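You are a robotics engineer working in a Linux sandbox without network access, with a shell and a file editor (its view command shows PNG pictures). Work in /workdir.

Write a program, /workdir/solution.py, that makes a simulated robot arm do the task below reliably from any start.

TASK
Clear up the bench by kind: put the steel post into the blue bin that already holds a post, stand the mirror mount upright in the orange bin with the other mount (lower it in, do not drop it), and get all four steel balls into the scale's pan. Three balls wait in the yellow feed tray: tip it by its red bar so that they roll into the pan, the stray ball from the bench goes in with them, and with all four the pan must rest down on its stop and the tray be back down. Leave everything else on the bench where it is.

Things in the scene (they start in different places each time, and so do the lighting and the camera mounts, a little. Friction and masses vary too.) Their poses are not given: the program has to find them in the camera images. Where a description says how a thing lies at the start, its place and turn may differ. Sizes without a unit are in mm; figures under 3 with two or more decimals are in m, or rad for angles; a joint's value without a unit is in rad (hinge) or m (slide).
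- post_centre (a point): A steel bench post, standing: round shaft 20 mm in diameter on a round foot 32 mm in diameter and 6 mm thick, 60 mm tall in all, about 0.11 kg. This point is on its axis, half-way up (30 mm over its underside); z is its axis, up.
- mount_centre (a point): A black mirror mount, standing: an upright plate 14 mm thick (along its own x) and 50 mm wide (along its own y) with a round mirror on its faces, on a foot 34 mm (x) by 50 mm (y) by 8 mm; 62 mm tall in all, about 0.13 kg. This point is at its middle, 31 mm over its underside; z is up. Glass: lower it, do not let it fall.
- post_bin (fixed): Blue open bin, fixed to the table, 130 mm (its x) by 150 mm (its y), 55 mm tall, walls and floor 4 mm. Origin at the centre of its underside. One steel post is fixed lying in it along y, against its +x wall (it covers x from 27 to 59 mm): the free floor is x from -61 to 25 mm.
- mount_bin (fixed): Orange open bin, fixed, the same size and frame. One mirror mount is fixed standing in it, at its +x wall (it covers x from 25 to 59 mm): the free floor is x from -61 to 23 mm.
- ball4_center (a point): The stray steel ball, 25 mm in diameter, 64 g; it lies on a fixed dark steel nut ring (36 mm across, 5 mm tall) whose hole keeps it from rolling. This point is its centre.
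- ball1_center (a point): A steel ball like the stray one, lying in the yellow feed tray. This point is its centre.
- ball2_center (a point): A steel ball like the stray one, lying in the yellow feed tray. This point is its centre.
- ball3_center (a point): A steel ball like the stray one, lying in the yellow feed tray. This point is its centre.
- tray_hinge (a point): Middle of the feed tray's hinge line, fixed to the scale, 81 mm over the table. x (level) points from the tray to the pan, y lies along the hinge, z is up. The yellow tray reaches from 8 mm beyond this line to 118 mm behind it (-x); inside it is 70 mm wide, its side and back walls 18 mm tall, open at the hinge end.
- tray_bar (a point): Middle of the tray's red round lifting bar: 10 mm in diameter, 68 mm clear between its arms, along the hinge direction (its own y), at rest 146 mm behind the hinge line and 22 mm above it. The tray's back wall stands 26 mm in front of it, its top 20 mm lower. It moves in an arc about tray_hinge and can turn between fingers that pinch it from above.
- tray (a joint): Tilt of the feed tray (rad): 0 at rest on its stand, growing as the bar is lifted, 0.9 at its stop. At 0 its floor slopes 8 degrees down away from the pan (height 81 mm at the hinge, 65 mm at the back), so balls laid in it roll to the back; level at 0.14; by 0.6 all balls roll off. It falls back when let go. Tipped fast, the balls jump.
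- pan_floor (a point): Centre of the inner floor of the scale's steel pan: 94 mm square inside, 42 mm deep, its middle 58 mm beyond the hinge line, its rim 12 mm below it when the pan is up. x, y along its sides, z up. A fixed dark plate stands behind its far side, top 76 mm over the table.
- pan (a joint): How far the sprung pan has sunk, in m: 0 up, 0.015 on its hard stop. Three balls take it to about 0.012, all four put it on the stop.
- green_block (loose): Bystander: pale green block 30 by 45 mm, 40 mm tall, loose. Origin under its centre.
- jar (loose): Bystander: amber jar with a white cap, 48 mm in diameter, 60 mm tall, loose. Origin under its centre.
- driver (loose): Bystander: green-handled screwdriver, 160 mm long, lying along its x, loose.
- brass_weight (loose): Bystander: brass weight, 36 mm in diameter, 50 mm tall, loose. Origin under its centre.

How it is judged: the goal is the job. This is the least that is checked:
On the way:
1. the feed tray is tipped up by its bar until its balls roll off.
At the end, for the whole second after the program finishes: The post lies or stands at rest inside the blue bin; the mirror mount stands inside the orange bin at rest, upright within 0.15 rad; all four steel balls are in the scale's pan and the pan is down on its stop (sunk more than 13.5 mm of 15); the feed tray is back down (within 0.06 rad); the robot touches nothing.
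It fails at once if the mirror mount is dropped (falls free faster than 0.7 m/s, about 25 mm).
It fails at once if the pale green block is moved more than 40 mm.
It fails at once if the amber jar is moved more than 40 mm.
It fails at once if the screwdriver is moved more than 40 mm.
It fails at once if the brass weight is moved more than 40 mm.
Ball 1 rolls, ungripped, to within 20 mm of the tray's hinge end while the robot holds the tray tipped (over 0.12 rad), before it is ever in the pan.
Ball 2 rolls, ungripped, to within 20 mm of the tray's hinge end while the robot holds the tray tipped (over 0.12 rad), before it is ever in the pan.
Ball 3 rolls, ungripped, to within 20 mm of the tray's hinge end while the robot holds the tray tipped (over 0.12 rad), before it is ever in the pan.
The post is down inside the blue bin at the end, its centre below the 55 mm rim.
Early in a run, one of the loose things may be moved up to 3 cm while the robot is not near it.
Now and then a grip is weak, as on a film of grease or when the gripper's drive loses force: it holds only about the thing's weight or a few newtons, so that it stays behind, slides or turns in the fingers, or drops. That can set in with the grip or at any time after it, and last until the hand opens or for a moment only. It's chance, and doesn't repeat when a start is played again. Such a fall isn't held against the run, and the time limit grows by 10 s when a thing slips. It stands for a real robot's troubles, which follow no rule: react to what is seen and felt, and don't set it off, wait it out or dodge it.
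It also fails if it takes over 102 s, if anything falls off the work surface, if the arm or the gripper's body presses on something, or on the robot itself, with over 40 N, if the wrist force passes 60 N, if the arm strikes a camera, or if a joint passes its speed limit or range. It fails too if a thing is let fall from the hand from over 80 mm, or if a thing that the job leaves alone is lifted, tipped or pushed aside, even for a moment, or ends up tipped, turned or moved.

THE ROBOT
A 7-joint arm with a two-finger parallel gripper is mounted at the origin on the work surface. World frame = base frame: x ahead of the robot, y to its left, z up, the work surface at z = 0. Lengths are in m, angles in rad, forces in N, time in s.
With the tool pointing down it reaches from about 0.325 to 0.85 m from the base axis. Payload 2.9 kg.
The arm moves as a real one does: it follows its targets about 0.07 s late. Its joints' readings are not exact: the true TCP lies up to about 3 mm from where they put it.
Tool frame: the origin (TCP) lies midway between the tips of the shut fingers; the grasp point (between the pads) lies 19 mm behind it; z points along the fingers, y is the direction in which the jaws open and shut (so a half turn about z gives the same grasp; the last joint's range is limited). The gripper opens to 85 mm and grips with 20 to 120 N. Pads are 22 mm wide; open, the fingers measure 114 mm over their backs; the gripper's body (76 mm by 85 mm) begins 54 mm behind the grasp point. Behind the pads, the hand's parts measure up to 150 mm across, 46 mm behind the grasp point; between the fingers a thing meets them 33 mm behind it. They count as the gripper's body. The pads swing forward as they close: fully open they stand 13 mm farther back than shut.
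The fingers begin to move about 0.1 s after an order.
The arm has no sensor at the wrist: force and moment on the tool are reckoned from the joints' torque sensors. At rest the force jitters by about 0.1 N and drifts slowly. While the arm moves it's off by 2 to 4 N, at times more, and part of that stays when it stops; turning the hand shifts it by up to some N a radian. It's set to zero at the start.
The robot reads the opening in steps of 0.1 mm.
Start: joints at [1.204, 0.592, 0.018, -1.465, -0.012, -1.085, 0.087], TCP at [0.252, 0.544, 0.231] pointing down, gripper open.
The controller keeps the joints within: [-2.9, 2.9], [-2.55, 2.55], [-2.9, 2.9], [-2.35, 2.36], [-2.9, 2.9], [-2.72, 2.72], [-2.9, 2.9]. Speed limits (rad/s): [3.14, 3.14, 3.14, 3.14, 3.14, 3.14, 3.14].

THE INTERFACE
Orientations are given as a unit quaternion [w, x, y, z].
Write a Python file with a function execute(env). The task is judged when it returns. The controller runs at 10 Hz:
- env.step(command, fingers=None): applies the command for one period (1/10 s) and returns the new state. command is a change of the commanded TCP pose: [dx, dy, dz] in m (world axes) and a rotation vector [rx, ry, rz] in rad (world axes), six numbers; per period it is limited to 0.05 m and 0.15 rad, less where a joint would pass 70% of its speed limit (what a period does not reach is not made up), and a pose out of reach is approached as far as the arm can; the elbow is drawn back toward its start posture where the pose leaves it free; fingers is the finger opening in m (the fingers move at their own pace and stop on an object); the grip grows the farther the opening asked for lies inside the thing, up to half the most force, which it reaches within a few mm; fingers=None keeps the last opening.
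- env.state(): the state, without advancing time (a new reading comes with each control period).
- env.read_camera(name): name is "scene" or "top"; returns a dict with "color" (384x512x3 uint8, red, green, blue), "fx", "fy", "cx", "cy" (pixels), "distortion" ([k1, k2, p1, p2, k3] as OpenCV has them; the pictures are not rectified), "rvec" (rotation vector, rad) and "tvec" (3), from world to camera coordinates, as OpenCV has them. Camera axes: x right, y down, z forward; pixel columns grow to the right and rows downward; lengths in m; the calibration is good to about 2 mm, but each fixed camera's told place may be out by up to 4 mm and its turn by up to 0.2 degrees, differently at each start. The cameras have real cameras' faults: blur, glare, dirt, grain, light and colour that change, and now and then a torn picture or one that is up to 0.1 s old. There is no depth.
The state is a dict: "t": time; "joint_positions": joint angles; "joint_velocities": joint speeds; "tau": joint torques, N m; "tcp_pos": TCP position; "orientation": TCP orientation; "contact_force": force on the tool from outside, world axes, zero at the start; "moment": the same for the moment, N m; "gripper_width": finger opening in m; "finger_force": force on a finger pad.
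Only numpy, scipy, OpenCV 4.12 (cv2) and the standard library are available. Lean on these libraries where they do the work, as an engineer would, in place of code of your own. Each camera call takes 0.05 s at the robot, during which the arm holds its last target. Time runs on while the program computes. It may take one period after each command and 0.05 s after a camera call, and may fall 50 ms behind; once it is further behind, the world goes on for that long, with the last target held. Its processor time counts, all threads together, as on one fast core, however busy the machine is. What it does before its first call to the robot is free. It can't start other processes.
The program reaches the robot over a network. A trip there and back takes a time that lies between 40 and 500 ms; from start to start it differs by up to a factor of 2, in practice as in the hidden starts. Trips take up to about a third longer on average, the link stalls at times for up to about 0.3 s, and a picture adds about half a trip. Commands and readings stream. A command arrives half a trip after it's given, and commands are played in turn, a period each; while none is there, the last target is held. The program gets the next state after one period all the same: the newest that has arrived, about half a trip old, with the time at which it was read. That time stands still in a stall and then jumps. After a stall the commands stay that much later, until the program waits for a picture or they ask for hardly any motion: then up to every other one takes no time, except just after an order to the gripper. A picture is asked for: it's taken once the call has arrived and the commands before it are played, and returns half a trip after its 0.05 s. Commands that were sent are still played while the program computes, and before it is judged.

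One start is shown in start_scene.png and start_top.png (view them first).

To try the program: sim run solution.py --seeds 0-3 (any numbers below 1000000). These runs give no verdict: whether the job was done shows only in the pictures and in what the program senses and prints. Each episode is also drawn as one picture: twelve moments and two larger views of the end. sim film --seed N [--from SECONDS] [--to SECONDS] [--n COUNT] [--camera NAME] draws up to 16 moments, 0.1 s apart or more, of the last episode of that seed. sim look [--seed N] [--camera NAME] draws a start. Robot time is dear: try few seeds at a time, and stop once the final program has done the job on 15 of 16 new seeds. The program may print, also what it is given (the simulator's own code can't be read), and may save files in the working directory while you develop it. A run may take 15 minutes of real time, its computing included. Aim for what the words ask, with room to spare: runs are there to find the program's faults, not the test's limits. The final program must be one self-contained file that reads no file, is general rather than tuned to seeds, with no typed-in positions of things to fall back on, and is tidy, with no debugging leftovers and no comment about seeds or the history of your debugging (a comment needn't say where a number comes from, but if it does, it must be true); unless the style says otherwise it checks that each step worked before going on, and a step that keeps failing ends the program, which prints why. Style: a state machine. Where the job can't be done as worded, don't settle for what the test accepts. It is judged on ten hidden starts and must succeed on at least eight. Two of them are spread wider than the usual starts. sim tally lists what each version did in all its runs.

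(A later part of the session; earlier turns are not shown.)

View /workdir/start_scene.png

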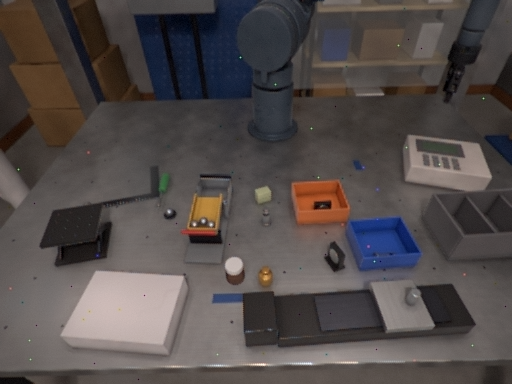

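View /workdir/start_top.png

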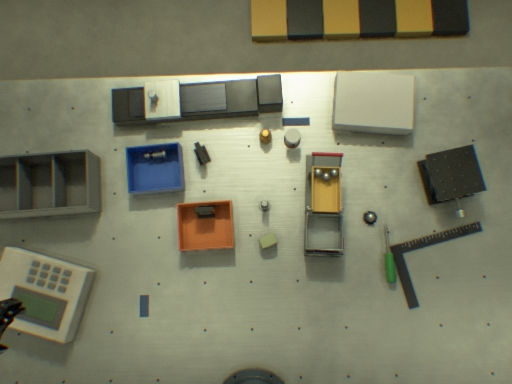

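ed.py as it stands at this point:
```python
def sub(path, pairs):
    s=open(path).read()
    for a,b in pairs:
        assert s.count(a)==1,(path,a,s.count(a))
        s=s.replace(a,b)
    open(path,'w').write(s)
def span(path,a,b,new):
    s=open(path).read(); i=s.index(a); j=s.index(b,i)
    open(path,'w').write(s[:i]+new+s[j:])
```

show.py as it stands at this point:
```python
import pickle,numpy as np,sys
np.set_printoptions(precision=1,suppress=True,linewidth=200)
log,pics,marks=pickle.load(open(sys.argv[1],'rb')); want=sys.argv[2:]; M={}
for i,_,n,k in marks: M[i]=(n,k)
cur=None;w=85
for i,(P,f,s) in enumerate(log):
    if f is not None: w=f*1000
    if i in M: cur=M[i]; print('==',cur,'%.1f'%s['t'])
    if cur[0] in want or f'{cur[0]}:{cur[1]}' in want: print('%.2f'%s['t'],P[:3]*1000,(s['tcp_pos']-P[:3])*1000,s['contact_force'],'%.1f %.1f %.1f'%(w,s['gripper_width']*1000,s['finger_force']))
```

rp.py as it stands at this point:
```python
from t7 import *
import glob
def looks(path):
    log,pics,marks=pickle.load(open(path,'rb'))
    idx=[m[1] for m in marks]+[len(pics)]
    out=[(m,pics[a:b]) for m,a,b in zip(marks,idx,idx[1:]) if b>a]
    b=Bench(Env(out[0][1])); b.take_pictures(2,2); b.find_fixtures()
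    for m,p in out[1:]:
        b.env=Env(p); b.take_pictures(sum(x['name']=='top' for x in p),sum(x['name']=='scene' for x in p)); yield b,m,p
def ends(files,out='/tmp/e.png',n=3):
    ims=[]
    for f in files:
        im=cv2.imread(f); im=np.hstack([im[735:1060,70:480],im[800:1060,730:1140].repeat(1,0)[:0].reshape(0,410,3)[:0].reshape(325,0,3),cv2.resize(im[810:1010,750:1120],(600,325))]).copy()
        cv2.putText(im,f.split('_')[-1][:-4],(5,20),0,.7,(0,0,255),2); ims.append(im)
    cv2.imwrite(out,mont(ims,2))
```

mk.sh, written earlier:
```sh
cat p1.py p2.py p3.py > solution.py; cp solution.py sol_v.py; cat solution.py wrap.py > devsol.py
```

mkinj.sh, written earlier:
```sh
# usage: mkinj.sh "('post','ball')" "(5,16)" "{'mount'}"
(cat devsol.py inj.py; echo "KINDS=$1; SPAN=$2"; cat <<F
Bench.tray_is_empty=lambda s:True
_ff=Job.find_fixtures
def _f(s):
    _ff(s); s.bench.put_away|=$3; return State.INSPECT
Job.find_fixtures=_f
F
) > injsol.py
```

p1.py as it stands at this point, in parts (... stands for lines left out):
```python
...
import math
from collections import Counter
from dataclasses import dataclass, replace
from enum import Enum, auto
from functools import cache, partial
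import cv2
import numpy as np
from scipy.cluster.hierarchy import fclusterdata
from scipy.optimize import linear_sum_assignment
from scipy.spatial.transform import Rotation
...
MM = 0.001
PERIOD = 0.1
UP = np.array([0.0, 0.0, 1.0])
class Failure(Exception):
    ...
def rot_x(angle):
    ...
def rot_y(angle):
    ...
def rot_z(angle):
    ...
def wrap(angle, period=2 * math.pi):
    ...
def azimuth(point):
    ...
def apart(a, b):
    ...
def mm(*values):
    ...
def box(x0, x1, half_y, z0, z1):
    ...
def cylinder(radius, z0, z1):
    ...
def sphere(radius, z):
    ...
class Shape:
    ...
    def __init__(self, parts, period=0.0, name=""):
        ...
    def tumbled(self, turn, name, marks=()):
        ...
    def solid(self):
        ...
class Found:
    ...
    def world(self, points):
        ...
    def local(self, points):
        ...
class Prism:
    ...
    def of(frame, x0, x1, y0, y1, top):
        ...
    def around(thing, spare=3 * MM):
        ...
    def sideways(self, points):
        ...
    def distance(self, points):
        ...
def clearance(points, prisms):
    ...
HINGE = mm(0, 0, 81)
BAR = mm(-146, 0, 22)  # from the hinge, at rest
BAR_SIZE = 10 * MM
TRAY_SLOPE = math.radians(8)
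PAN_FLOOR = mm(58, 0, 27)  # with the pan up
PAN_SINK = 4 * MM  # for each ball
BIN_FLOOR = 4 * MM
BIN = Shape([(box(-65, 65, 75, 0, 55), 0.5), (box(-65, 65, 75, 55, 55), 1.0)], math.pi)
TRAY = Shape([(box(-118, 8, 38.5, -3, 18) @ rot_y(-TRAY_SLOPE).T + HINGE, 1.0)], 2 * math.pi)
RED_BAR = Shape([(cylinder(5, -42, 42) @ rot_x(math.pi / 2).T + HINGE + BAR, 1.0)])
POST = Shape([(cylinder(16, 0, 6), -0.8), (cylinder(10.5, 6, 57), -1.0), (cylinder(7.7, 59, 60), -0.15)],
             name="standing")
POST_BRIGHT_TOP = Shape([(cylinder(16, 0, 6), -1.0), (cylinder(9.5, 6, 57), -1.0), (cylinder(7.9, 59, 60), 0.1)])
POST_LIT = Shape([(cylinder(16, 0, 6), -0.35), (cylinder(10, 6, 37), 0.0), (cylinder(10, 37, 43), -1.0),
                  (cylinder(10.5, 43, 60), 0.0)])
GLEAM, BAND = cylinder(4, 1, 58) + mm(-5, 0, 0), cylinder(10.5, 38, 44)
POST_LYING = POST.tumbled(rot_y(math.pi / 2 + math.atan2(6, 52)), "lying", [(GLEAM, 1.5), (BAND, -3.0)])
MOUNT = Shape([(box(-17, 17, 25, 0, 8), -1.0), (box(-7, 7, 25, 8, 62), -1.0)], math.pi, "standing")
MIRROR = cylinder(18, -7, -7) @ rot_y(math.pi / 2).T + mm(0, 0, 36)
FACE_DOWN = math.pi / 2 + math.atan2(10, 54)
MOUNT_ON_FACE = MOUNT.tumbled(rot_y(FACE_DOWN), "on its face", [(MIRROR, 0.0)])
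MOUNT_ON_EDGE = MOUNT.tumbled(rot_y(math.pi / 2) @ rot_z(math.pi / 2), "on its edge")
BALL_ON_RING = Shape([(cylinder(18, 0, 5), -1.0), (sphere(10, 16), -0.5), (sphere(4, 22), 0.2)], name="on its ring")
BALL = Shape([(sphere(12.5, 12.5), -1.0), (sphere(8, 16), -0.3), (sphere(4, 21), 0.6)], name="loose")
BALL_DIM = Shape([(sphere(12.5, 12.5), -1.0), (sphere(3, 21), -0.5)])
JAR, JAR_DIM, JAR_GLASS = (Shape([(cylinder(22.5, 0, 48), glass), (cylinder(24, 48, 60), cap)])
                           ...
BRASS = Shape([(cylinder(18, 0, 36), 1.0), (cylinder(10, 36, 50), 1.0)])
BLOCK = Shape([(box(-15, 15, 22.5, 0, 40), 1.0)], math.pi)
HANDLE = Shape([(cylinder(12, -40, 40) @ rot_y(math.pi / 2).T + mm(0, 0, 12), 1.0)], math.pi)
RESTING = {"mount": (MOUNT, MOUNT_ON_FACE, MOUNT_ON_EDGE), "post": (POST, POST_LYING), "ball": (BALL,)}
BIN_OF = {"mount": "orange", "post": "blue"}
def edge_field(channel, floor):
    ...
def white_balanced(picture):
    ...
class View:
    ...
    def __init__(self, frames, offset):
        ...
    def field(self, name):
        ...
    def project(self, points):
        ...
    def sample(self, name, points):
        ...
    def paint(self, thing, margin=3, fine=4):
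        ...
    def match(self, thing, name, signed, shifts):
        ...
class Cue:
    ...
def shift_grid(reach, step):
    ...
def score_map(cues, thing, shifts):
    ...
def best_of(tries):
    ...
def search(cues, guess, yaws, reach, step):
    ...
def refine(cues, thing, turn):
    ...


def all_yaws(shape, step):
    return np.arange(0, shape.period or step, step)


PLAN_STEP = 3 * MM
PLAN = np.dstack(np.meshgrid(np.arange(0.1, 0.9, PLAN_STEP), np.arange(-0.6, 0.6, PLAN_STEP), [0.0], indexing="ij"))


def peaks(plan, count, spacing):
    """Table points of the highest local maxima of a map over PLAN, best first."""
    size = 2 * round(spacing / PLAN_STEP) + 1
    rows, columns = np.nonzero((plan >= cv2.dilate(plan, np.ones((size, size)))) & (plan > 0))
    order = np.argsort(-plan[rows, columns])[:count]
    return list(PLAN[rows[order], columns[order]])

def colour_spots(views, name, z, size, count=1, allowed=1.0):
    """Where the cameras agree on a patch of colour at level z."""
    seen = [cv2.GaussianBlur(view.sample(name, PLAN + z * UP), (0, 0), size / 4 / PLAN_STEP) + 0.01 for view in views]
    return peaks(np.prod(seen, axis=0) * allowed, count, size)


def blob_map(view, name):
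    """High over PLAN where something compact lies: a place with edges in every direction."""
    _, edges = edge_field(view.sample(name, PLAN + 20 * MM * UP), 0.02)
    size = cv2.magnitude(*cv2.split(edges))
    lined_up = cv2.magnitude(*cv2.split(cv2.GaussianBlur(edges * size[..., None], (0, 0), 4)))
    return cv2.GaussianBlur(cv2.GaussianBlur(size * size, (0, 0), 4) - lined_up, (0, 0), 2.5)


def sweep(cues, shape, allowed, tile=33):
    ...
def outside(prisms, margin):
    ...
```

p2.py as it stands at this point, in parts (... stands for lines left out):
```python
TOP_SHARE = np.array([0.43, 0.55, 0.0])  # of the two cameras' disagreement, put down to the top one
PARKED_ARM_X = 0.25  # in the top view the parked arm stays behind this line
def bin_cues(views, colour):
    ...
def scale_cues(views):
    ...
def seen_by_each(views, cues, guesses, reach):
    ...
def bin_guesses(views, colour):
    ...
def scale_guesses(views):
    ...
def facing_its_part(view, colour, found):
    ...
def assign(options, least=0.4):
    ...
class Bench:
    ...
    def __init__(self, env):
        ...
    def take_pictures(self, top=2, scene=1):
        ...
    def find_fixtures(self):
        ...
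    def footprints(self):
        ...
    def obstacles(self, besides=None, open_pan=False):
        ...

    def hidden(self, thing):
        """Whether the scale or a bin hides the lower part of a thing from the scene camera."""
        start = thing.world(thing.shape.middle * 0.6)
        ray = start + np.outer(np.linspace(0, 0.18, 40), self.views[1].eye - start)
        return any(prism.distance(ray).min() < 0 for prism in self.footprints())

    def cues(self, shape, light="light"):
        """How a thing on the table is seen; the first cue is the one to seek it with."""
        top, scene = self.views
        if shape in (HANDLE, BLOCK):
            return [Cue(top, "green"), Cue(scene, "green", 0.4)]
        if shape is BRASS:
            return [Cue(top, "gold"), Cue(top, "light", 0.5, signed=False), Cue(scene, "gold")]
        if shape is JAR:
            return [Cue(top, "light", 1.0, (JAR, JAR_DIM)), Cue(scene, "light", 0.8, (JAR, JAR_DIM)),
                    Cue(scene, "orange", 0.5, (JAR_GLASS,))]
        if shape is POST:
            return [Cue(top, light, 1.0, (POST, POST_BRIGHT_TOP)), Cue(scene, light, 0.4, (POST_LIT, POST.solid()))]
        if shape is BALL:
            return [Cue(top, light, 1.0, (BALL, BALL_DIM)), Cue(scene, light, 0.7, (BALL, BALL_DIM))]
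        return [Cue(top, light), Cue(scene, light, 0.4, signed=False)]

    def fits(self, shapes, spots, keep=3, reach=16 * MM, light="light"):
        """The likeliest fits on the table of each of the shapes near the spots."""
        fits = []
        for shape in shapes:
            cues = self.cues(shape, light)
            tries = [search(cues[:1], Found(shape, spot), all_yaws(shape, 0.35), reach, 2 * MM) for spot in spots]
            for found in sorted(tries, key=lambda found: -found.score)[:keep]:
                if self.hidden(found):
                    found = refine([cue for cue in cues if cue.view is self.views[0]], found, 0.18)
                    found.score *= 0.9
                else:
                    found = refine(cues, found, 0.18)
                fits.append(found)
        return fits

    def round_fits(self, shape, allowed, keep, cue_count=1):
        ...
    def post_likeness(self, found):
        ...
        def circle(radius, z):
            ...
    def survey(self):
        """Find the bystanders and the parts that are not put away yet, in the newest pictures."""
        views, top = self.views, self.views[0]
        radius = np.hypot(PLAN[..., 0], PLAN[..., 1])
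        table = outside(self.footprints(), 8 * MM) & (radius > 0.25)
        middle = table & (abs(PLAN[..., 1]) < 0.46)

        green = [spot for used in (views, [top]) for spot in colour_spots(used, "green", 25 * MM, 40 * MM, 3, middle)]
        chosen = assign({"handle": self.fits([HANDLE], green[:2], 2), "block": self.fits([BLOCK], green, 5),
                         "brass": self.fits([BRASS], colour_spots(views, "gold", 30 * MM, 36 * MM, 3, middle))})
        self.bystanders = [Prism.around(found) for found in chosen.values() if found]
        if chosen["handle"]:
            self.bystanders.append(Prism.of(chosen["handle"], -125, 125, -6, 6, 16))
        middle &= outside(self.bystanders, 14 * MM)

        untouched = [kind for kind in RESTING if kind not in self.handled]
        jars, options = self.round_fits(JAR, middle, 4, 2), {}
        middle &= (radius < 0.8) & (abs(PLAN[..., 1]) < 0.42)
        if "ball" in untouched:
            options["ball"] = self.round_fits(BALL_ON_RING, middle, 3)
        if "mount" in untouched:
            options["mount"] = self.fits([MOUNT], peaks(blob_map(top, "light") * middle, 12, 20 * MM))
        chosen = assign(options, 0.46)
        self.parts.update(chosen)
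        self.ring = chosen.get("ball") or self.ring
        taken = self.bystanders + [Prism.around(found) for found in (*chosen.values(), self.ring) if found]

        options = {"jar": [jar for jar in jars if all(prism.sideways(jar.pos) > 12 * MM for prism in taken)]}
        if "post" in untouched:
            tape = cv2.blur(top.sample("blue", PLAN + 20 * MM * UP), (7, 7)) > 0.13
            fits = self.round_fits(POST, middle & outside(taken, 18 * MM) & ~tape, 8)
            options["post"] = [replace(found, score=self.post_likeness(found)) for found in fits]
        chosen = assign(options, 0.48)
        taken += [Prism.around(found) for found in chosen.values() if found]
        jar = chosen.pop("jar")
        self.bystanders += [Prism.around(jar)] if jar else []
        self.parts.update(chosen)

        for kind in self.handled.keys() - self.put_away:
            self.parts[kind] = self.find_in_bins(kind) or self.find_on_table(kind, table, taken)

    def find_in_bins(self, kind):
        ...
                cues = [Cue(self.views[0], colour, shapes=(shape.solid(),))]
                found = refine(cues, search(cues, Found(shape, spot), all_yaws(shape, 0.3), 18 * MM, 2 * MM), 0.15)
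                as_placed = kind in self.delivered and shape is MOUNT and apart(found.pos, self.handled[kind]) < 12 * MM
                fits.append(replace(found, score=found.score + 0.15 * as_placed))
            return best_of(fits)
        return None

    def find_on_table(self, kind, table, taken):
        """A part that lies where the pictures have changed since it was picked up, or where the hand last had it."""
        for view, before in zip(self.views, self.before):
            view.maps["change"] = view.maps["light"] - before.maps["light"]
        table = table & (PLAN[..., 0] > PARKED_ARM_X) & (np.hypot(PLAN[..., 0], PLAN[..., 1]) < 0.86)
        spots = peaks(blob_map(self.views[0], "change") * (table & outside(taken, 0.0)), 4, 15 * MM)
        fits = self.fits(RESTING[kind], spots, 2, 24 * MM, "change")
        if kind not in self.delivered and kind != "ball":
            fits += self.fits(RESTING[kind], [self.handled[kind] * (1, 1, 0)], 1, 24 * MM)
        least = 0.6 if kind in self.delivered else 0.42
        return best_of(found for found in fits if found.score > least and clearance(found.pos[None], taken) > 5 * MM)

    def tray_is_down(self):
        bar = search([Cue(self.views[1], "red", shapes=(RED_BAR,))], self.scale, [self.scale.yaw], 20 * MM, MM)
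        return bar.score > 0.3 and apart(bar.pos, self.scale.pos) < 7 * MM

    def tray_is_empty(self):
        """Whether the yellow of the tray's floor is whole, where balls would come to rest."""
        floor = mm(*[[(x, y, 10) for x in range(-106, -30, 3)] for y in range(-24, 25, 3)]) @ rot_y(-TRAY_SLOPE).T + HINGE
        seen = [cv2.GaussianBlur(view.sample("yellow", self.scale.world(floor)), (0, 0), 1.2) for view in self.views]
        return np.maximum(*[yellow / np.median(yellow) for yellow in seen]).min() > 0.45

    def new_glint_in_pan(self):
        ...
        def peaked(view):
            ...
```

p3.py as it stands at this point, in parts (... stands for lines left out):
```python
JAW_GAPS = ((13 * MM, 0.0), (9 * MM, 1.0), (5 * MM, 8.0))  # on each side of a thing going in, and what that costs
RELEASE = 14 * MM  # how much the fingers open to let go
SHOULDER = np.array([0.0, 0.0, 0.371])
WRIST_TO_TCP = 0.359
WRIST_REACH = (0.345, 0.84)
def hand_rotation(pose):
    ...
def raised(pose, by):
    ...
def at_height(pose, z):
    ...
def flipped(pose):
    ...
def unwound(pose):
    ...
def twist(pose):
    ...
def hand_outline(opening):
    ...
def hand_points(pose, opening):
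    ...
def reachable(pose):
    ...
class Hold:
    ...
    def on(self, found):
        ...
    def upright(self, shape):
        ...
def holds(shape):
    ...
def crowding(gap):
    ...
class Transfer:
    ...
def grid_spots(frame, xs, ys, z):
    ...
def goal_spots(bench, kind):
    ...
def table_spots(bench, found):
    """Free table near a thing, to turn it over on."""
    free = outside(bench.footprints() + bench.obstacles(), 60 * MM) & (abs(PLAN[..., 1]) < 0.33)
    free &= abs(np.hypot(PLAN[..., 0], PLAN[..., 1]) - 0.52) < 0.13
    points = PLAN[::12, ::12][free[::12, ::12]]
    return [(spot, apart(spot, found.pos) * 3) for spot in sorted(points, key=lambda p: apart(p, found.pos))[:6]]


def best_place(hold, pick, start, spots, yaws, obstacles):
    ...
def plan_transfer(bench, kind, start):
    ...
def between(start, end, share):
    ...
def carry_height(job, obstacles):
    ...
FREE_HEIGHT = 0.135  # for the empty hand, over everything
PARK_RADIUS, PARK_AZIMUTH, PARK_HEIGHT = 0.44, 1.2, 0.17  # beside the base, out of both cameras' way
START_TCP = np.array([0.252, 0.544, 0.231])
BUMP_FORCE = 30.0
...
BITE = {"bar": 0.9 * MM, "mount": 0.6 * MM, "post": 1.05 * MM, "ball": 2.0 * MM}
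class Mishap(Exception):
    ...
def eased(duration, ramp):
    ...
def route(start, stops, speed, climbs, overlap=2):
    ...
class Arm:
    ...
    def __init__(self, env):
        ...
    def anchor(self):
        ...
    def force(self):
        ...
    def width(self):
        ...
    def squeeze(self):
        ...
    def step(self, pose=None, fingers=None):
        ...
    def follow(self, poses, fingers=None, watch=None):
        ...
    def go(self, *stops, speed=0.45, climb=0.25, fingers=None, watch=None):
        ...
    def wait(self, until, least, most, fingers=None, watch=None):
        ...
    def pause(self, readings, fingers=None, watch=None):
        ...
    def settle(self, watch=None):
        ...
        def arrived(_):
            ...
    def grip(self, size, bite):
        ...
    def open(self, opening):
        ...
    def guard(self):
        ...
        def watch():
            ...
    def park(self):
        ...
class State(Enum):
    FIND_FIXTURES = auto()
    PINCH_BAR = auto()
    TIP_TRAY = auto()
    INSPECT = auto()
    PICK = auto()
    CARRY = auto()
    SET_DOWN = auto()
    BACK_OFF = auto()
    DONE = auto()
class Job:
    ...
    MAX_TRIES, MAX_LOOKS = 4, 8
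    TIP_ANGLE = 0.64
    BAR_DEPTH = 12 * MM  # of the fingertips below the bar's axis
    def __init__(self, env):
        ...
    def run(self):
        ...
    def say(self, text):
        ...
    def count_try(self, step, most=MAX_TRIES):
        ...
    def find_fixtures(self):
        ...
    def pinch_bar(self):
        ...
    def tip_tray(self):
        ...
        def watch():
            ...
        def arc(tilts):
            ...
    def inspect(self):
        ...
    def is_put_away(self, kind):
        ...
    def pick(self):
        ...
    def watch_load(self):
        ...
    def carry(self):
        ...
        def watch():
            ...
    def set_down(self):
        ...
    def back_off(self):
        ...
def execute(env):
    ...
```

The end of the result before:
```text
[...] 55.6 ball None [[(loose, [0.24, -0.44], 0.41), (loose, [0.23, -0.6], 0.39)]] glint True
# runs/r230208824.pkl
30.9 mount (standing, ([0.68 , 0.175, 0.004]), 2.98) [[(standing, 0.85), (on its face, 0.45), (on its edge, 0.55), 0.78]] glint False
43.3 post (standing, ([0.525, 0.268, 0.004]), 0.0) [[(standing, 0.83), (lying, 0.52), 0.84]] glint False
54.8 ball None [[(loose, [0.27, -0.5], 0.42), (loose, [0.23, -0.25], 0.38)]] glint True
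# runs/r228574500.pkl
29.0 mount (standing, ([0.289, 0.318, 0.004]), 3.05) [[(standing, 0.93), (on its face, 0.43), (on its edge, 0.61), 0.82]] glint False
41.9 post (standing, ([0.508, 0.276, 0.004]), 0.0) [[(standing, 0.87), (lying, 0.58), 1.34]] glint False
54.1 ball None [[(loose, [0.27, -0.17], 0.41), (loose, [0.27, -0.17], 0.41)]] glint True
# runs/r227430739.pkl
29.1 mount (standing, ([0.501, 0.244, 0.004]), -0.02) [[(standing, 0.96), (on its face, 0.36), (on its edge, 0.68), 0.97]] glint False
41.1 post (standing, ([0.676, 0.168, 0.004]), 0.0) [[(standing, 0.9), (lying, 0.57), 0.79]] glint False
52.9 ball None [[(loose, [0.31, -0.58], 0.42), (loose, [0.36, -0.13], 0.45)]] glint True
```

```bash
cd /workdir && python - <<'E'
from ed import *
sub('p1.py',[('def blob_map(view, name):','def blob_map(view):'),('view.sample(name, PLAN + 20 * MM * UP), 0.02)','view.sample("light", PLAN + 20 * MM * UP), 0.02)')])
span('p2.py','    def find_on_table','    def tray_is_down','''    def find_on_table(self, kind, table, taken):
        """A part that lies where the pictures have changed since it was picked up, or where the hand last had it."""
        table = table & outside(taken, 4 * MM) & (PLAN[..., 0] > PARKED_ARM_X) & (RADIUS < 0.86)
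        if kind == "ball":
            for view, before in zip(self.views, self.before):
                view.maps["change"] = view.maps["light"] - before.maps["light"]
            fits = self.round_fits(BALL, table, 4, 2)
        else:
            novelty = blob_map(self.views[0]) - 1.3 * cv2.dilate(blob_map(self.before[0]), np.ones((3, 3)))
            spots = peaks(novelty * (table & (novelty > 0.008)), 3, 20 * MM)
            spots += [] if kind in self.delivered else [self.handled[kind] * (1, 1, 0)]
            fits = self.fits(RESTING[kind], spots, 2, 24 * MM)
        fits = [replace(found, score=found.score + 0.08 * (found.shape is POST_LYING)) for found in fits
                if clearance(found.pos[None], taken) > 5 * MM]
        return best_of(found for found in fits if found.score > (0.65 if kind in self.delivered else 0.48))

''')
sub('p2.py',[
('blob_map(top, "light") * middle','blob_map(top) * middle'),
('    def cues(self, shape, light="light"):','    def cues(self, shape):'),
('''            return [Cue(top, light, 1.0, (POST, POST_BRIGHT_TOP)), Cue(scene, light, 0.4, (POST_LIT, POST.solid()))]
        if shape is BALL:
            return [Cue(top, light, 1.0, (BALL, BALL_DIM)), Cue(scene, light, 0.7, (BALL, BALL_DIM))]
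        return [Cue(top, light), Cue(scene, light, 0.4, signed=False)]''',
'''            return [Cue(top, "light", 1.0, (POST, POST_BRIGHT_TOP)), Cue(scene, "light", 0.4, (POST_LIT, POST.solid()))]
        if shape is BALL:
            return [Cue(top, "change", 1.0, (BALL, BALL_DIM)), Cue(scene, "change", 0.7, (BALL, BALL_DIM))]
        return [Cue(top, "light"), Cue(scene, "light", 0.4, signed=False)]'''),
('keep=3, reach=16 * MM, light="light"):','keep=3, reach=16 * MM):'),
('            cues = self.cues(shape, light)\n','            cues = self.cues(shape)\n'),
('        radius = np.hypot(PLAN[..., 0], PLAN[..., 1])\n',''),('(radius > 0.25)','(RADIUS > 0.25)'),('(radius < 0.8)','(RADIUS < 0.8)'),
])
sub('p1.py',[('indexing="ij"))\n','indexing="ij"))\nRADIUS = np.hypot(PLAN[..., 0], PLAN[..., 1])\n')])
sub('p3.py',[('abs(np.hypot(PLAN[..., 0], PLAN[..., 1]) - 0.52)','abs(RADIUS - 0.52)')])
E
sh mk.sh; python t21.py runs/r995133507.pkl runs/r38262782.pkl runs/r78907609.pkl runs/r469558426.pkl runs/r456853294.pkl runs/r464598987.pkl runs/r231854286.pkl runs/r230208824.pkl runs/r228574500.pkl runs/r227430739.pkl | sed "s/'//g; s/array//g"| grep -v "\[\[(standing, 0" | cut -c1-260
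```

```text
# runs/r995133507.pkl
15.2 post (lying, ([ 0.695, -0.032,  0.   ]), 5.1) [[(standing, [0.71, -0.05], 0.5), (lying, [0.7, -0.03], 0.73)]] glint False
17.4 post (lying, ([ 0.695, -0.032,  0.   ]), 5.1) [[(standing, [0.68, -0.01], 0.49), (lying, [0.7, -0.03], 0.73)]] glint False
# runs/r38262782.pkl
14.7 post (standing, ([ 0.531, -0.175,  0.   ]), 0.0) [[(standing, [0.53, -0.17], 0.7), (lying, [0.53, -0.18], 0.48)]] glint False
25.5 post (lying, ([ 0.485, -0.006,  0.   ]), 2.3) [[(standing, [0.49, 0.01], 0.38), (standing, [0.52, -0.17], 0.05), (lying, [0.48, -0.01], 0.72), (lying, [0.55, -0.15], 0.18)]] glint False
27.4 post (lying, ([ 0.485, -0.005,  0.   ]), 2.3) [[(standing, [0.5, 0.01], 0.4), (standing, [0.51, -0.17], 0.04), (lying, [0.48, -0.01], 0.73), (lying, [0.51, -0.16], 0.14)]] glint False
51.7 ball (loose, ([ 0.42 , -0.203,  0.   ]), 0.0) [[(loose, [0.25, 0.03], 0.52), (loose, [0.42, -0.2], 0.77), (loose, [0.32, 0.57], 0.32), (loose, [0.26, 0.48], 0.38)]] glint False
53.4 ball (loose, ([ 0.419, -0.203,  0.   ]), 0.0) [[(loose, [0.26, 0.03], 0.52), (loose, [0.42, -0.2], 0.78), (loose, [0.79, -0.17], 0.31), (loose, [0.33, 0.58], 0.33)]] glint False
# runs/r78907609.pkl
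18.4 post (standing, ([ 0.467, -0.297,  0.   ]), 0.0) [[(standing, [0.47, -0.3], 0.73), (standing, [0.47, -0.3], 0.74), (lying, [0.47, -0.28], 0.48), (lying, [0.47, -0.28], 0.48)]] glint False
29.1 post (lying, ([ 0.486, -0.248,  0.   ]), 1.17) [[(standing, [0.48, -0.25], 0.53), (standing, [0.47, -0.27], 0.48), (lying, [0.49, -0.25], 0.64), (lying, [0.48, -0.28], 0.34)]] glint False
40.5 post (lying, ([ 0.48 , -0.251,  0.   ]), 1.46) [[(standing, [0.48, -0.23], 0.56), (standing, [0.48, -0.23], 0.55), (lying, [0.48, -0.25], 0.68), (lying, [0.48, -0.25], 0.67)]] glint False
42.4 post (lying, ([ 0.48 , -0.251,  0.   ]), 1.46) [[(standing, [0.48, -0.23], 0.55), (standing, [0.48, -0.23], 0.55), (lying, [0.48, -0.25], 0.68), (lying, [0.48, -0.25], 0.68)]] glint False
67.3 ball None [[(loose, [0.53, -0.08], 0.44), (loose, [0.86, 0.0], 0.26), (loose, [0.66, 0.52], 0.22), (loose, [0.51, 0.0], 0.24)]] glint False
78.2 ball None [[(loose, [0.59, 0.52], 0.3), (loose, [0.68, 0.52], 0.28), (loose, [0.53, -0.08], 0.42), (loose, [0.86, 0.0], 0.27)]] glint False
88.7 ball None [[(loose, [0.59, 0.52], 0.27), (loose, [0.84, -0.01], 0.3), (loose, [0.53, -0.08], 0.42), (loose, [0.51, 0.0], 0.24)]] glint False
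99.6 ball None [[(loose, [0.63, 0.53], 0.29), (loose, [0.53, -0.08], 0.42), (loose, [0.65, 0.49], 0.24), (loose, [0.83, 0.08], 0.23)]] glint False
# runs/r469558426.pkl
29.7 mount (standing, ([ 0.428, -0.266,  0.   ]), 2.19) [[(standing, [0.43, -0.27], 0.86), (on its face, [0.44, -0.28], 0.34), (on its edge, [0.44, -0.27], 0.43)]] glint False
55.5 post (lying, ([0.469, 0.26 , 0.   ]), 1.84) [[(standing, [0.46, 0.27], 0.39), (standing, [0.64, 0.05], 0.2), (lying, [0.47, 0.26], 0.56), (lying, [0.61, 0.08], 0.29)]] glint False
57.2 post (lying, ([0.469, 0.261, 0.   ]), 1.84) [[(standing, [0.46, 0.27], 0.37), (standing, [0.59, 0.05], 0.22), (lying, [0.47, 0.26], 0.57), (lying, [0.59, 0.07], 0.29)]] glint False
# runs/r456853294.pkl
27.7 mount (on its face, ([0.717, 0.162, 0.   ]), 0.55) [[(standing, [0.69, 0.15], 0.56), (standing, [0.69, 0.15], 0.56), (on its face, [0.72, 0.16], 0.93), (on its face, [0.67, 0.14], 0.41), (on its edge, [0.7, 0.17], 0.45), (on its edge, [0.69, 0.15], 0.52)]
40.0 mount (on its face, ([0.639, 0.088, 0.   ]), 1.31) [[(standing, [0.62, 0.07], 0.55), (standing, [0.62, 0.07], 0.55), (on its face, [0.64, 0.09], 0.93), (on its face, [0.64, 0.09], 0.93), (on its edge, [0.63, 0.07], 0.56), (on its edge, [0.63, 0.07], 0.56)
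42.0 mount (on its face, ([0.639, 0.088, 0.   ]), 1.31) [[(standing, [0.62, 0.07], 0.55), (standing, [0.62, 0.07], 0.55), (on its face, [0.64, 0.09], 0.93), (on its face, [0.64, 0.09], 0.93), (on its edge, [0.63, 0.07], 0.56), (on its edge, [0.63, 0.07], 0.56)
# runs/r464598987.pkl
29.0 mount (on its edge, ([ 0.468, -0.125,  0.   ]), 1.43) [[(standing, [0.48, -0.08], 0.53), (standing, [0.48, -0.08], 0.54), (on its face, [0.45, -0.13], 0.49), (on its face, [0.49, -0.11], 0.27), (on its edge, [0.47, -0.13], 0.63), (on its edge, [0.47, -0.1
45.1 mount (on its face, ([0.486, 0.141, 0.   ]), 5.54) [[(standing, [0.47, 0.15], 0.41), (standing, [0.44, -0.05], 0.42), (on its face, [0.49, 0.14], 0.8), (on its face, [0.44, -0.03], 0.21), (on its edge, [0.48, 0.16], 0.52), (on its edge, [0.44, -0.04], 0.3
58.1 mount (on its face, ([0.486, 0.141, 0.   ]), 5.54) [[(standing, [0.47, 0.15], 0.42), (standing, [0.47, 0.15], 0.42), (on its face, [0.49, 0.14], 0.8), (on its face, [0.49, 0.14], 0.81), (on its edge, [0.48, 0.16], 0.51), (on its edge, [0.48, 0.16], 0.52)]
# runs/r231854286.pkl
55.6 ball None [[(loose, [0.79, 0.22], 0.42), (loose, [0.4, 0.47], 0.43), (loose, [0.56, 0.22], 0.48), (loose, [0.32, 0.48], 0.42)]] glint True
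# runs/r230208824.pkl
54.8 ball None [[(loose, [0.27, -0.5], 0.42), (loose, [0.29, -0.19], 0.39), (loose, [0.61, 0.42], 0.4), (loose, [0.48, -0.21], 0.29)]] glint True
# runs/r228574500.pkl
54.1 ball None [[(loose, [0.26, -0.49], 0.44), (loose, [0.27, -0.17], 0.41), (loose, [0.25, -0.45], 0.42), (loose, [0.25, -0.24], 0.42)]] glint True
# runs/r227430739.pkl
52.9 ball None [[(loose, [0.36, -0.13], 0.45), (loose, [0.5, 0.16], 0.58), (loose, [0.61, 0.16], 0.5), (loose, [0.61, 0.29], 0.45)]] glint True
```

```bash
cd /workdir && python - <<'E'
from ed import *
sub('p2.py',[('''        return best_of(found for found in fits if found.score > (0.65 if kind in self.delivered else 0.48))
''','''        least = 0.65 if kind == "ball" or kind in self.delivered else 0.48
        return best_of(found for found in fits if found.score > least)
''')])
E
sh mk.sh; sh mkinj.sh "('mount',)" "(7,13)" "{'post','ball'}"; sim run injsol.py --seeds 13-15
```

```text
seed 13: stopped at 8.35 s: the force at the wrist passed 60 N (8.35 s, 1.91 s of it while the program computed)
  peaks (forces smoothed over 0.04 s; joint_speed as a share of its limit): {'wrist_N': 62.68, 'joint_speed': 0.37}
  printed:
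    inject {'mount': 9}
      2.9 s  picking up the mount, standing at [ 0.416 -0.158  0.   ]
    /workdir/runs/r459936912.pkl
seed 14: ran (60.78 s, 6.28 s of it while the program computed)
  peaks (forces smoothed over 0.04 s; joint_speed as a share of its limit): {'wrist_N': 6.44, 'joint_speed': 0.41}
  printed:
    inject {'mount': 12}
      3.2 s  picking up the mount, standing at [ 0.374 -0.245  0.   ]
     11.8 s  CARRY: the mount slipped out of the fingers
     14.5 s  picking up the mount, on its edge at [ 0.468 -0.122  0.   ]
     29.4 s  picking up the mount, on its edge at [ 0.53  -0.061  0.   ]
     44.4 s  picking up the mount, standing at [0.421 0.013 0.   ]
     57.2 s  the mount is put away
     57.2 s  done
    /workdir/runs/r521031607.pkl
seed 15: ran (62.99 s, 6.1 s of it while the program computed)
  peaks (forces smoothed over 0.04 s; joint_speed as a share of its limit): {'wrist_N': 13.41, 'joint_speed': 0.4}
  printed:
    inject {'mount': 9}
      3.3 s  picking up the mount, standing at [ 0.54  -0.088  0.   ]
     12.1 s  CARRY: the mount slipped out of the fingers
     15.1 s  picking up the mount, on its face at [ 0.641 -0.05   0.   ]
     28.3 s  picking up the mount, on its face at [0.639 0.045 0.   ]
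     44.1 s  picking up the mount, standing at [ 0.636 -0.06   0.   ]
     59.3 s  the mount is put away
     59.3 s  done
    /workdir/runs/r524440239.pkl
seed 13 drawn, picture: /workdir/pics/film_84_13.png
seed 14 drawn, picture: /workdir/pics/film_84_14.png
seed 15 drawn, picture: /workdir/pics/film_84_15.png
3 run
```

```bash
cd /workdir && sim film --seed 13 --from 1 --to 8.3 --n 16 --camera scene; python show.py runs/r459936912.pkl pick | tail -16
```

View /workdir/pics/film_84_15.png

```text
picture: /workdir/pics/part_2_13.png
6.75 [ 415.8 -158.2  135. ] [ 8.5 31.8  0.6] [0.3 1.3 2.5] 76.0 76.0 0.0
6.78 [ 415.8 -158.2  135. ] [ 5.9 23.1  0.2] [ 2.6  1.1 -0.2] 76.0 76.0 0.0
6.93 [ 415.8 -158.2  135. ] [-1.   2.  -0.6] [ 2.9  3.3 -0.2] 76.0 76.0 0.0
7.02 [ 415.8 -158.2  131.5] [-1.4  0.4  2.9] [3.9 2.8 1.6] 76.0 76.0 0.0
7.14 [ 415.8 -158.2  121. ] [-1.3  0.5 13.4] [5.5 2.5 1.1] 76.0 76.0 0.0
7.25 [ 415.8 -158.2  110.5] [-1.3  0.6 23.8] [4.1 1.7 1.5] 76.0 76.0 0.0
7.35 [ 415.8 -158.2  104.8] [ 2.   0.3 28.8] [1.9 2.6 1.7] 76.0 76.0 0.0
7.45 [ 415.8 -158.2   98.1] [ 8.  -1.9 31. ] [2.7 3.1 4. ] 76.0 76.0 0.0
7.51 [ 415.8 -158.2   89.2] [ 7.3 -2.1 32.6] [3.1 1.4 3.2] 76.0 76.0 0.0
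7.64 [ 415.8 -158.2   80.3] [ 0.8 -0.1 25.3] [2.3 2.5 0.6] 76.0 76.0 0.0
7.75 [ 415.8 -158.2   71.4] [ 0.9 -0.3 28. ] [3.4 1.  2.9] 76.0 76.0 0.0
7.84 [ 415.8 -158.2   62.5] [ 1.8 -0.3 30.6] [1.7 2.6 1.8] 76.0 76.0 0.0
7.95 [ 415.8 -158.2   53.6] [ 1.1  0.1 29.3] [2.6 3.9 2.4] 76.0 76.0 0.0
8.05 [ 415.8 -158.2   44.7] [ 0.5  0.3 28.7] [2.3 1.2 1.6] 76.0 76.0 0.0
8.14 [ 415.8 -158.2   35.8] [ 0.4  0.3 29.3] [2.3 2.3 2.3] 76.0 76.0 0.0
8.25 [ 415.8 -158.2   26.9] [ 0.4  0.4 28.6] [2.4 2.3 2.8] 76.0 76.0 0.0
```

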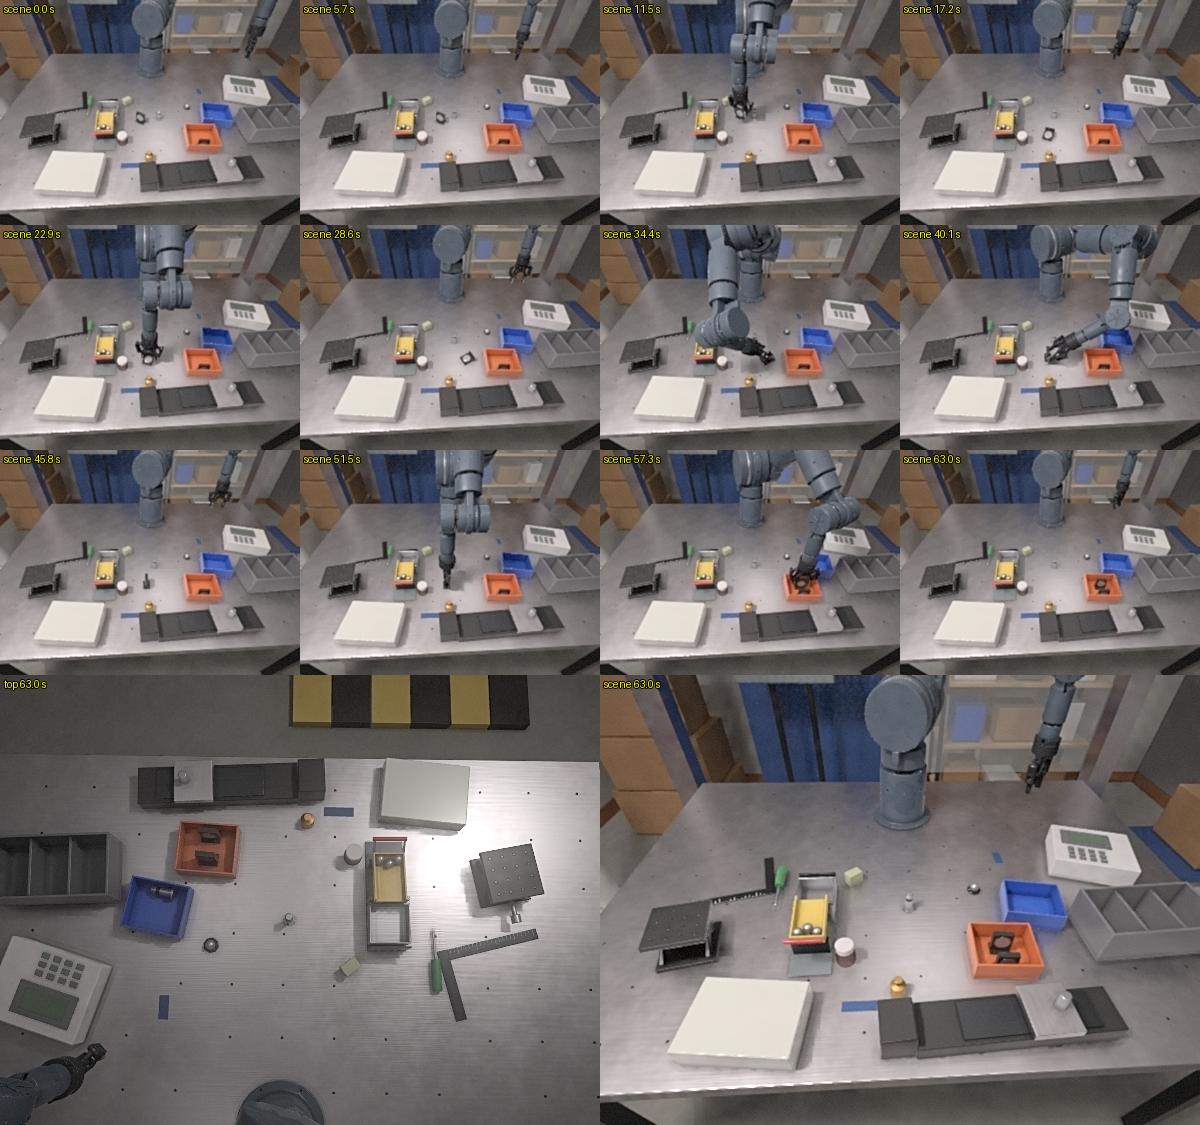

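```bash
cd /workdir && sim film --seed 13 --from 0.5 --to 8.3 --n 16 --camera top >/dev/null; python - <<'E'
import cv2,glob,os,numpy as np
f=max(glob.glob('/workdir/pics/part_*_13.png'),key=os.path.getmtime); im=cv2.imread(f); print(im.shape)
h,w=im.shape[0]//4,im.shape[1]//4
T=[im[r*h:(r+1)*h,c*w:(c+1)*w] for r in range(4) for c in range(4)]
T=[np.vstack([cv2.resize(t[:16,:100],(400,64)),cv2.resize(t[100:170,130:230],None,fx=4,fy=4,interpolation=cv2.INTER_CUBIC)]) for t in T]
cv2.imwrite('/tmp/a.png',np.vstack([np.hstack(T[i:i+4]) for i in range(0,16,4)]))
E
```

View /tmp/a.png

```text
(900, 1200, 3)
```

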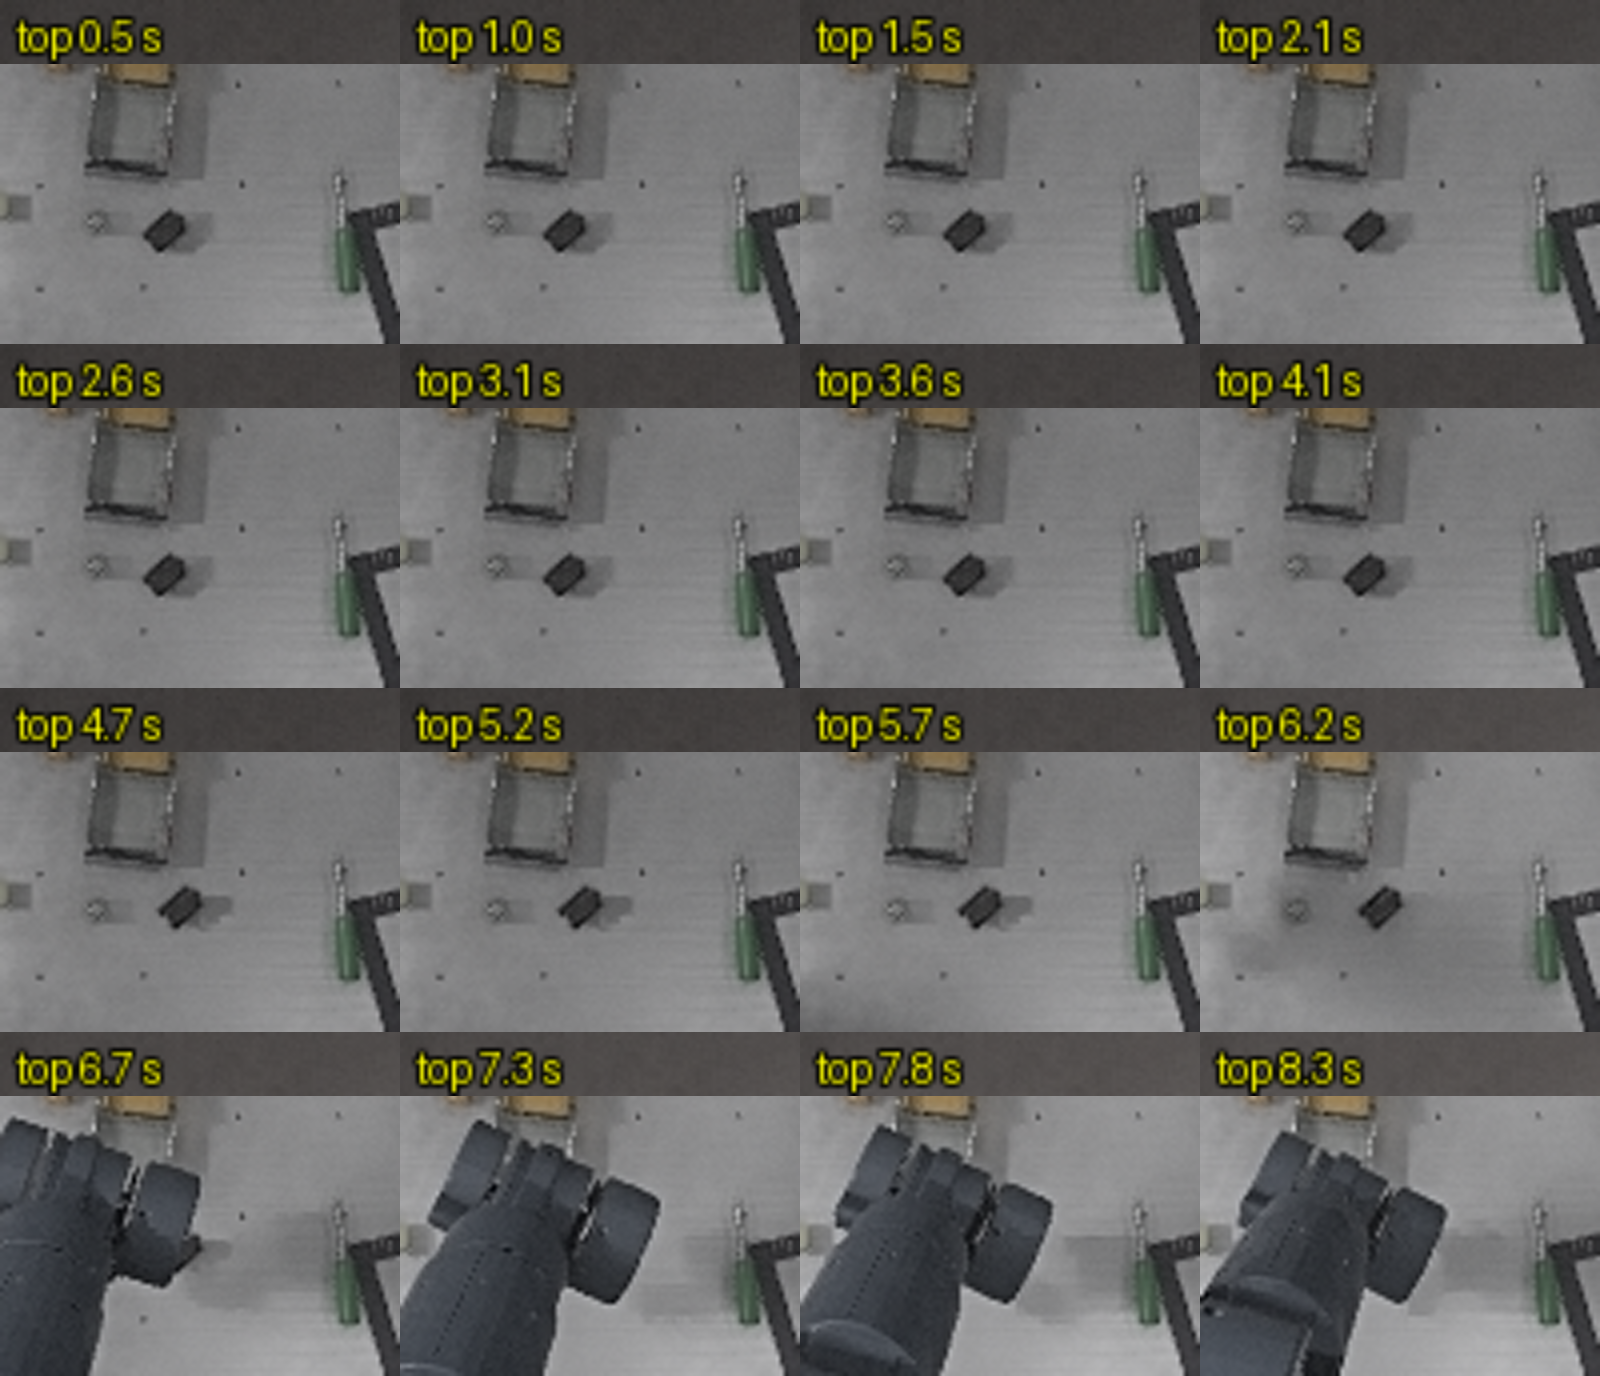

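```bash
cd /workdir && cat > t24.py <<'E'
from rp import *
lab=pickle.load(open('lab.pkl','rb'))
from multiprocessing import Pool
def one(s):
    b=Bench(Env(load(s))); b.take_pictures(2,2); b.find_fixtures(); b.take_pictures(); b.survey()
    e={k:round(apart(f.pos,lab[s][k])*1000) if f else 99 for k,f in b.parts.items()}
    if max(e.values())>9 or len(b.bystanders)<5: print('BAD',s,e,len(b.bystanders))
    if b.tray_is_empty() or not b.tray_is_down(): print('TRAY',s,b.tray_is_empty(),b.tray_is_down())
    pos=[f.pos[:2] for f in b.parts.values()]+[b.scale.pos[:2],b.scale.world(BAR)[:2]]+[f.pos[:2] for f in b.bins.values()]
    out=[]
    for k in RESTING:
        t=time.time(); j=plan_transfer(b,k,np.array([.16,.41,.17,1.2,0]))
        out.append((k,round(j.hold.size*1000),round(j.pick[2]*1000),round((j.hold.opening-j.hold.size)*500),round(clearance(hand_points(j.pick,j.hold.opening),b.obstacles(k))*1000),round(twist(j.pick),1),round(twist(j.place),1),round(time.time()-t,2))); b.parts[k]=None
    return s,pos,out,b.scale.yaw
R=Pool(4).map(one,range(64)); P=np.array([r[1] for r in R]); np.set_printoptions(precision=2,suppress=True)
for i,n in enumerate('mount post ball hinge bar orange blue'.split()): r=np.hypot(*P[:,i].T); print(n,P[:,i].min(0),P[:,i].max(0),'r %.2f %.2f'%(r.min(),r.max()))
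print(np.sort([wrap(r[3]-math.pi) for r in R])[[0,1,-2,-1]])
for s,_,out,_ in R:
    for o in out:
        if o[4]<12 or o[3]<13 or o[1]==14 or o[2]>18 or max(o[5:7])>1.9 or o[7]>.3: print(s,o)
E
python t24.py
```

```text
mount [ 0.31 -0.32] [0.69 0.16] r 0.42 0.69
post [ 0.33 -0.33] [0.71 0.19] r 0.42 0.72
ball [ 0.32 -0.34] [0.72 0.19] r 0.42 0.72
hinge [ 0.47 -0.3 ] [ 0.64 -0.1 ] r 0.50 0.66
bar [ 0.62 -0.32] [ 0.78 -0.09] r 0.65 0.79
orange [0.31 0.14] [0.7  0.34] r 0.42 0.72
blue [0.32 0.13] [0.7  0.33] r 0.42 0.72
[-0.16 -0.16  0.14  0.14]
5 ('mount', 50, 30, 13, 21, np.float64(1.4), np.float64(0.7), 0.02)
6 ('mount', 50, 30, 13, 19, np.float64(0.4), np.float64(0.5), 0.02)
8 ('mount', 14, 18, 13, 25, np.float64(1.4), np.float64(0.4), 0.03)
9 ('mount', 14, 41, 13, 15, np.float64(1.1), np.float64(0.6), 0.02)
16 ('ball', 25, 9, 13, 9, np.float64(1.4), np.float64(0.1), 0.01)
17 ('post', 20, 18, 13, 23, np.float64(2.0), np.float64(0.6), 0.04)
20 ('mount', 14, 18, 13, 19, np.float64(1.5), np.float64(0.4), 0.02)
24 ('mount', 50, 30, 13, 24, np.float64(0.4), np.float64(0.9), 0.02)
26 ('mount', 14, 30, 13, 19, np.float64(0.5), np.float64(0.4), 0.02)
30 ('mount', 50, 30, 13, 20, np.float64(0.5), np.float64(0.5), 0.02)
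33 ('mount', 50, 30, 13, 22, np.float64(0.6), np.float64(0.6), 0.02)
37 ('mount', 14, 18, 13, 27, np.float64(0.0), np.float64(0.8), 0.02)
40 ('ball', 25, 9, 9, 11, np.float64(1.6), np.float64(0.5), 0.02)
42 ('mount', 50, 30, 13, 17, np.float64(1.0), np.float64(0.2), 0.02)
45 ('mount', 50, 41, 13, 19, np.float64(0.0), np.float64(0.2), 0.03)
48 ('mount', 14, 18, 13, 18, np.float64(0.9), np.float64(0.2), 0.02)
48 ('post', 20, 30, 13, 24, np.float64(1.9), np.float64(0.3), 0.04)
50 ('mount', 14, 18, 13, 29, np.float64(0.9), np.float64(0.2), 0.02)
53 ('mount', 14, 18, 13, 37, np.float64(1.1), np.float64(0.4), 0.02)
55 ('mount', 50, 41, 13, 16, np.float64(0.8), np.float64(0.3), 0.02)
59 ('mount', 14, 18, 13, 44, np.float64(0.2), np.float64(0.5), 0.02)
61 ('mount', 14, 18, 13, 26, np.float64(1.0), np.float64(0.4), 0.02)
63 ('mount', 14, 30, 13, 22, np.float64(0.8), np.float64(0.7), 0.02)
```

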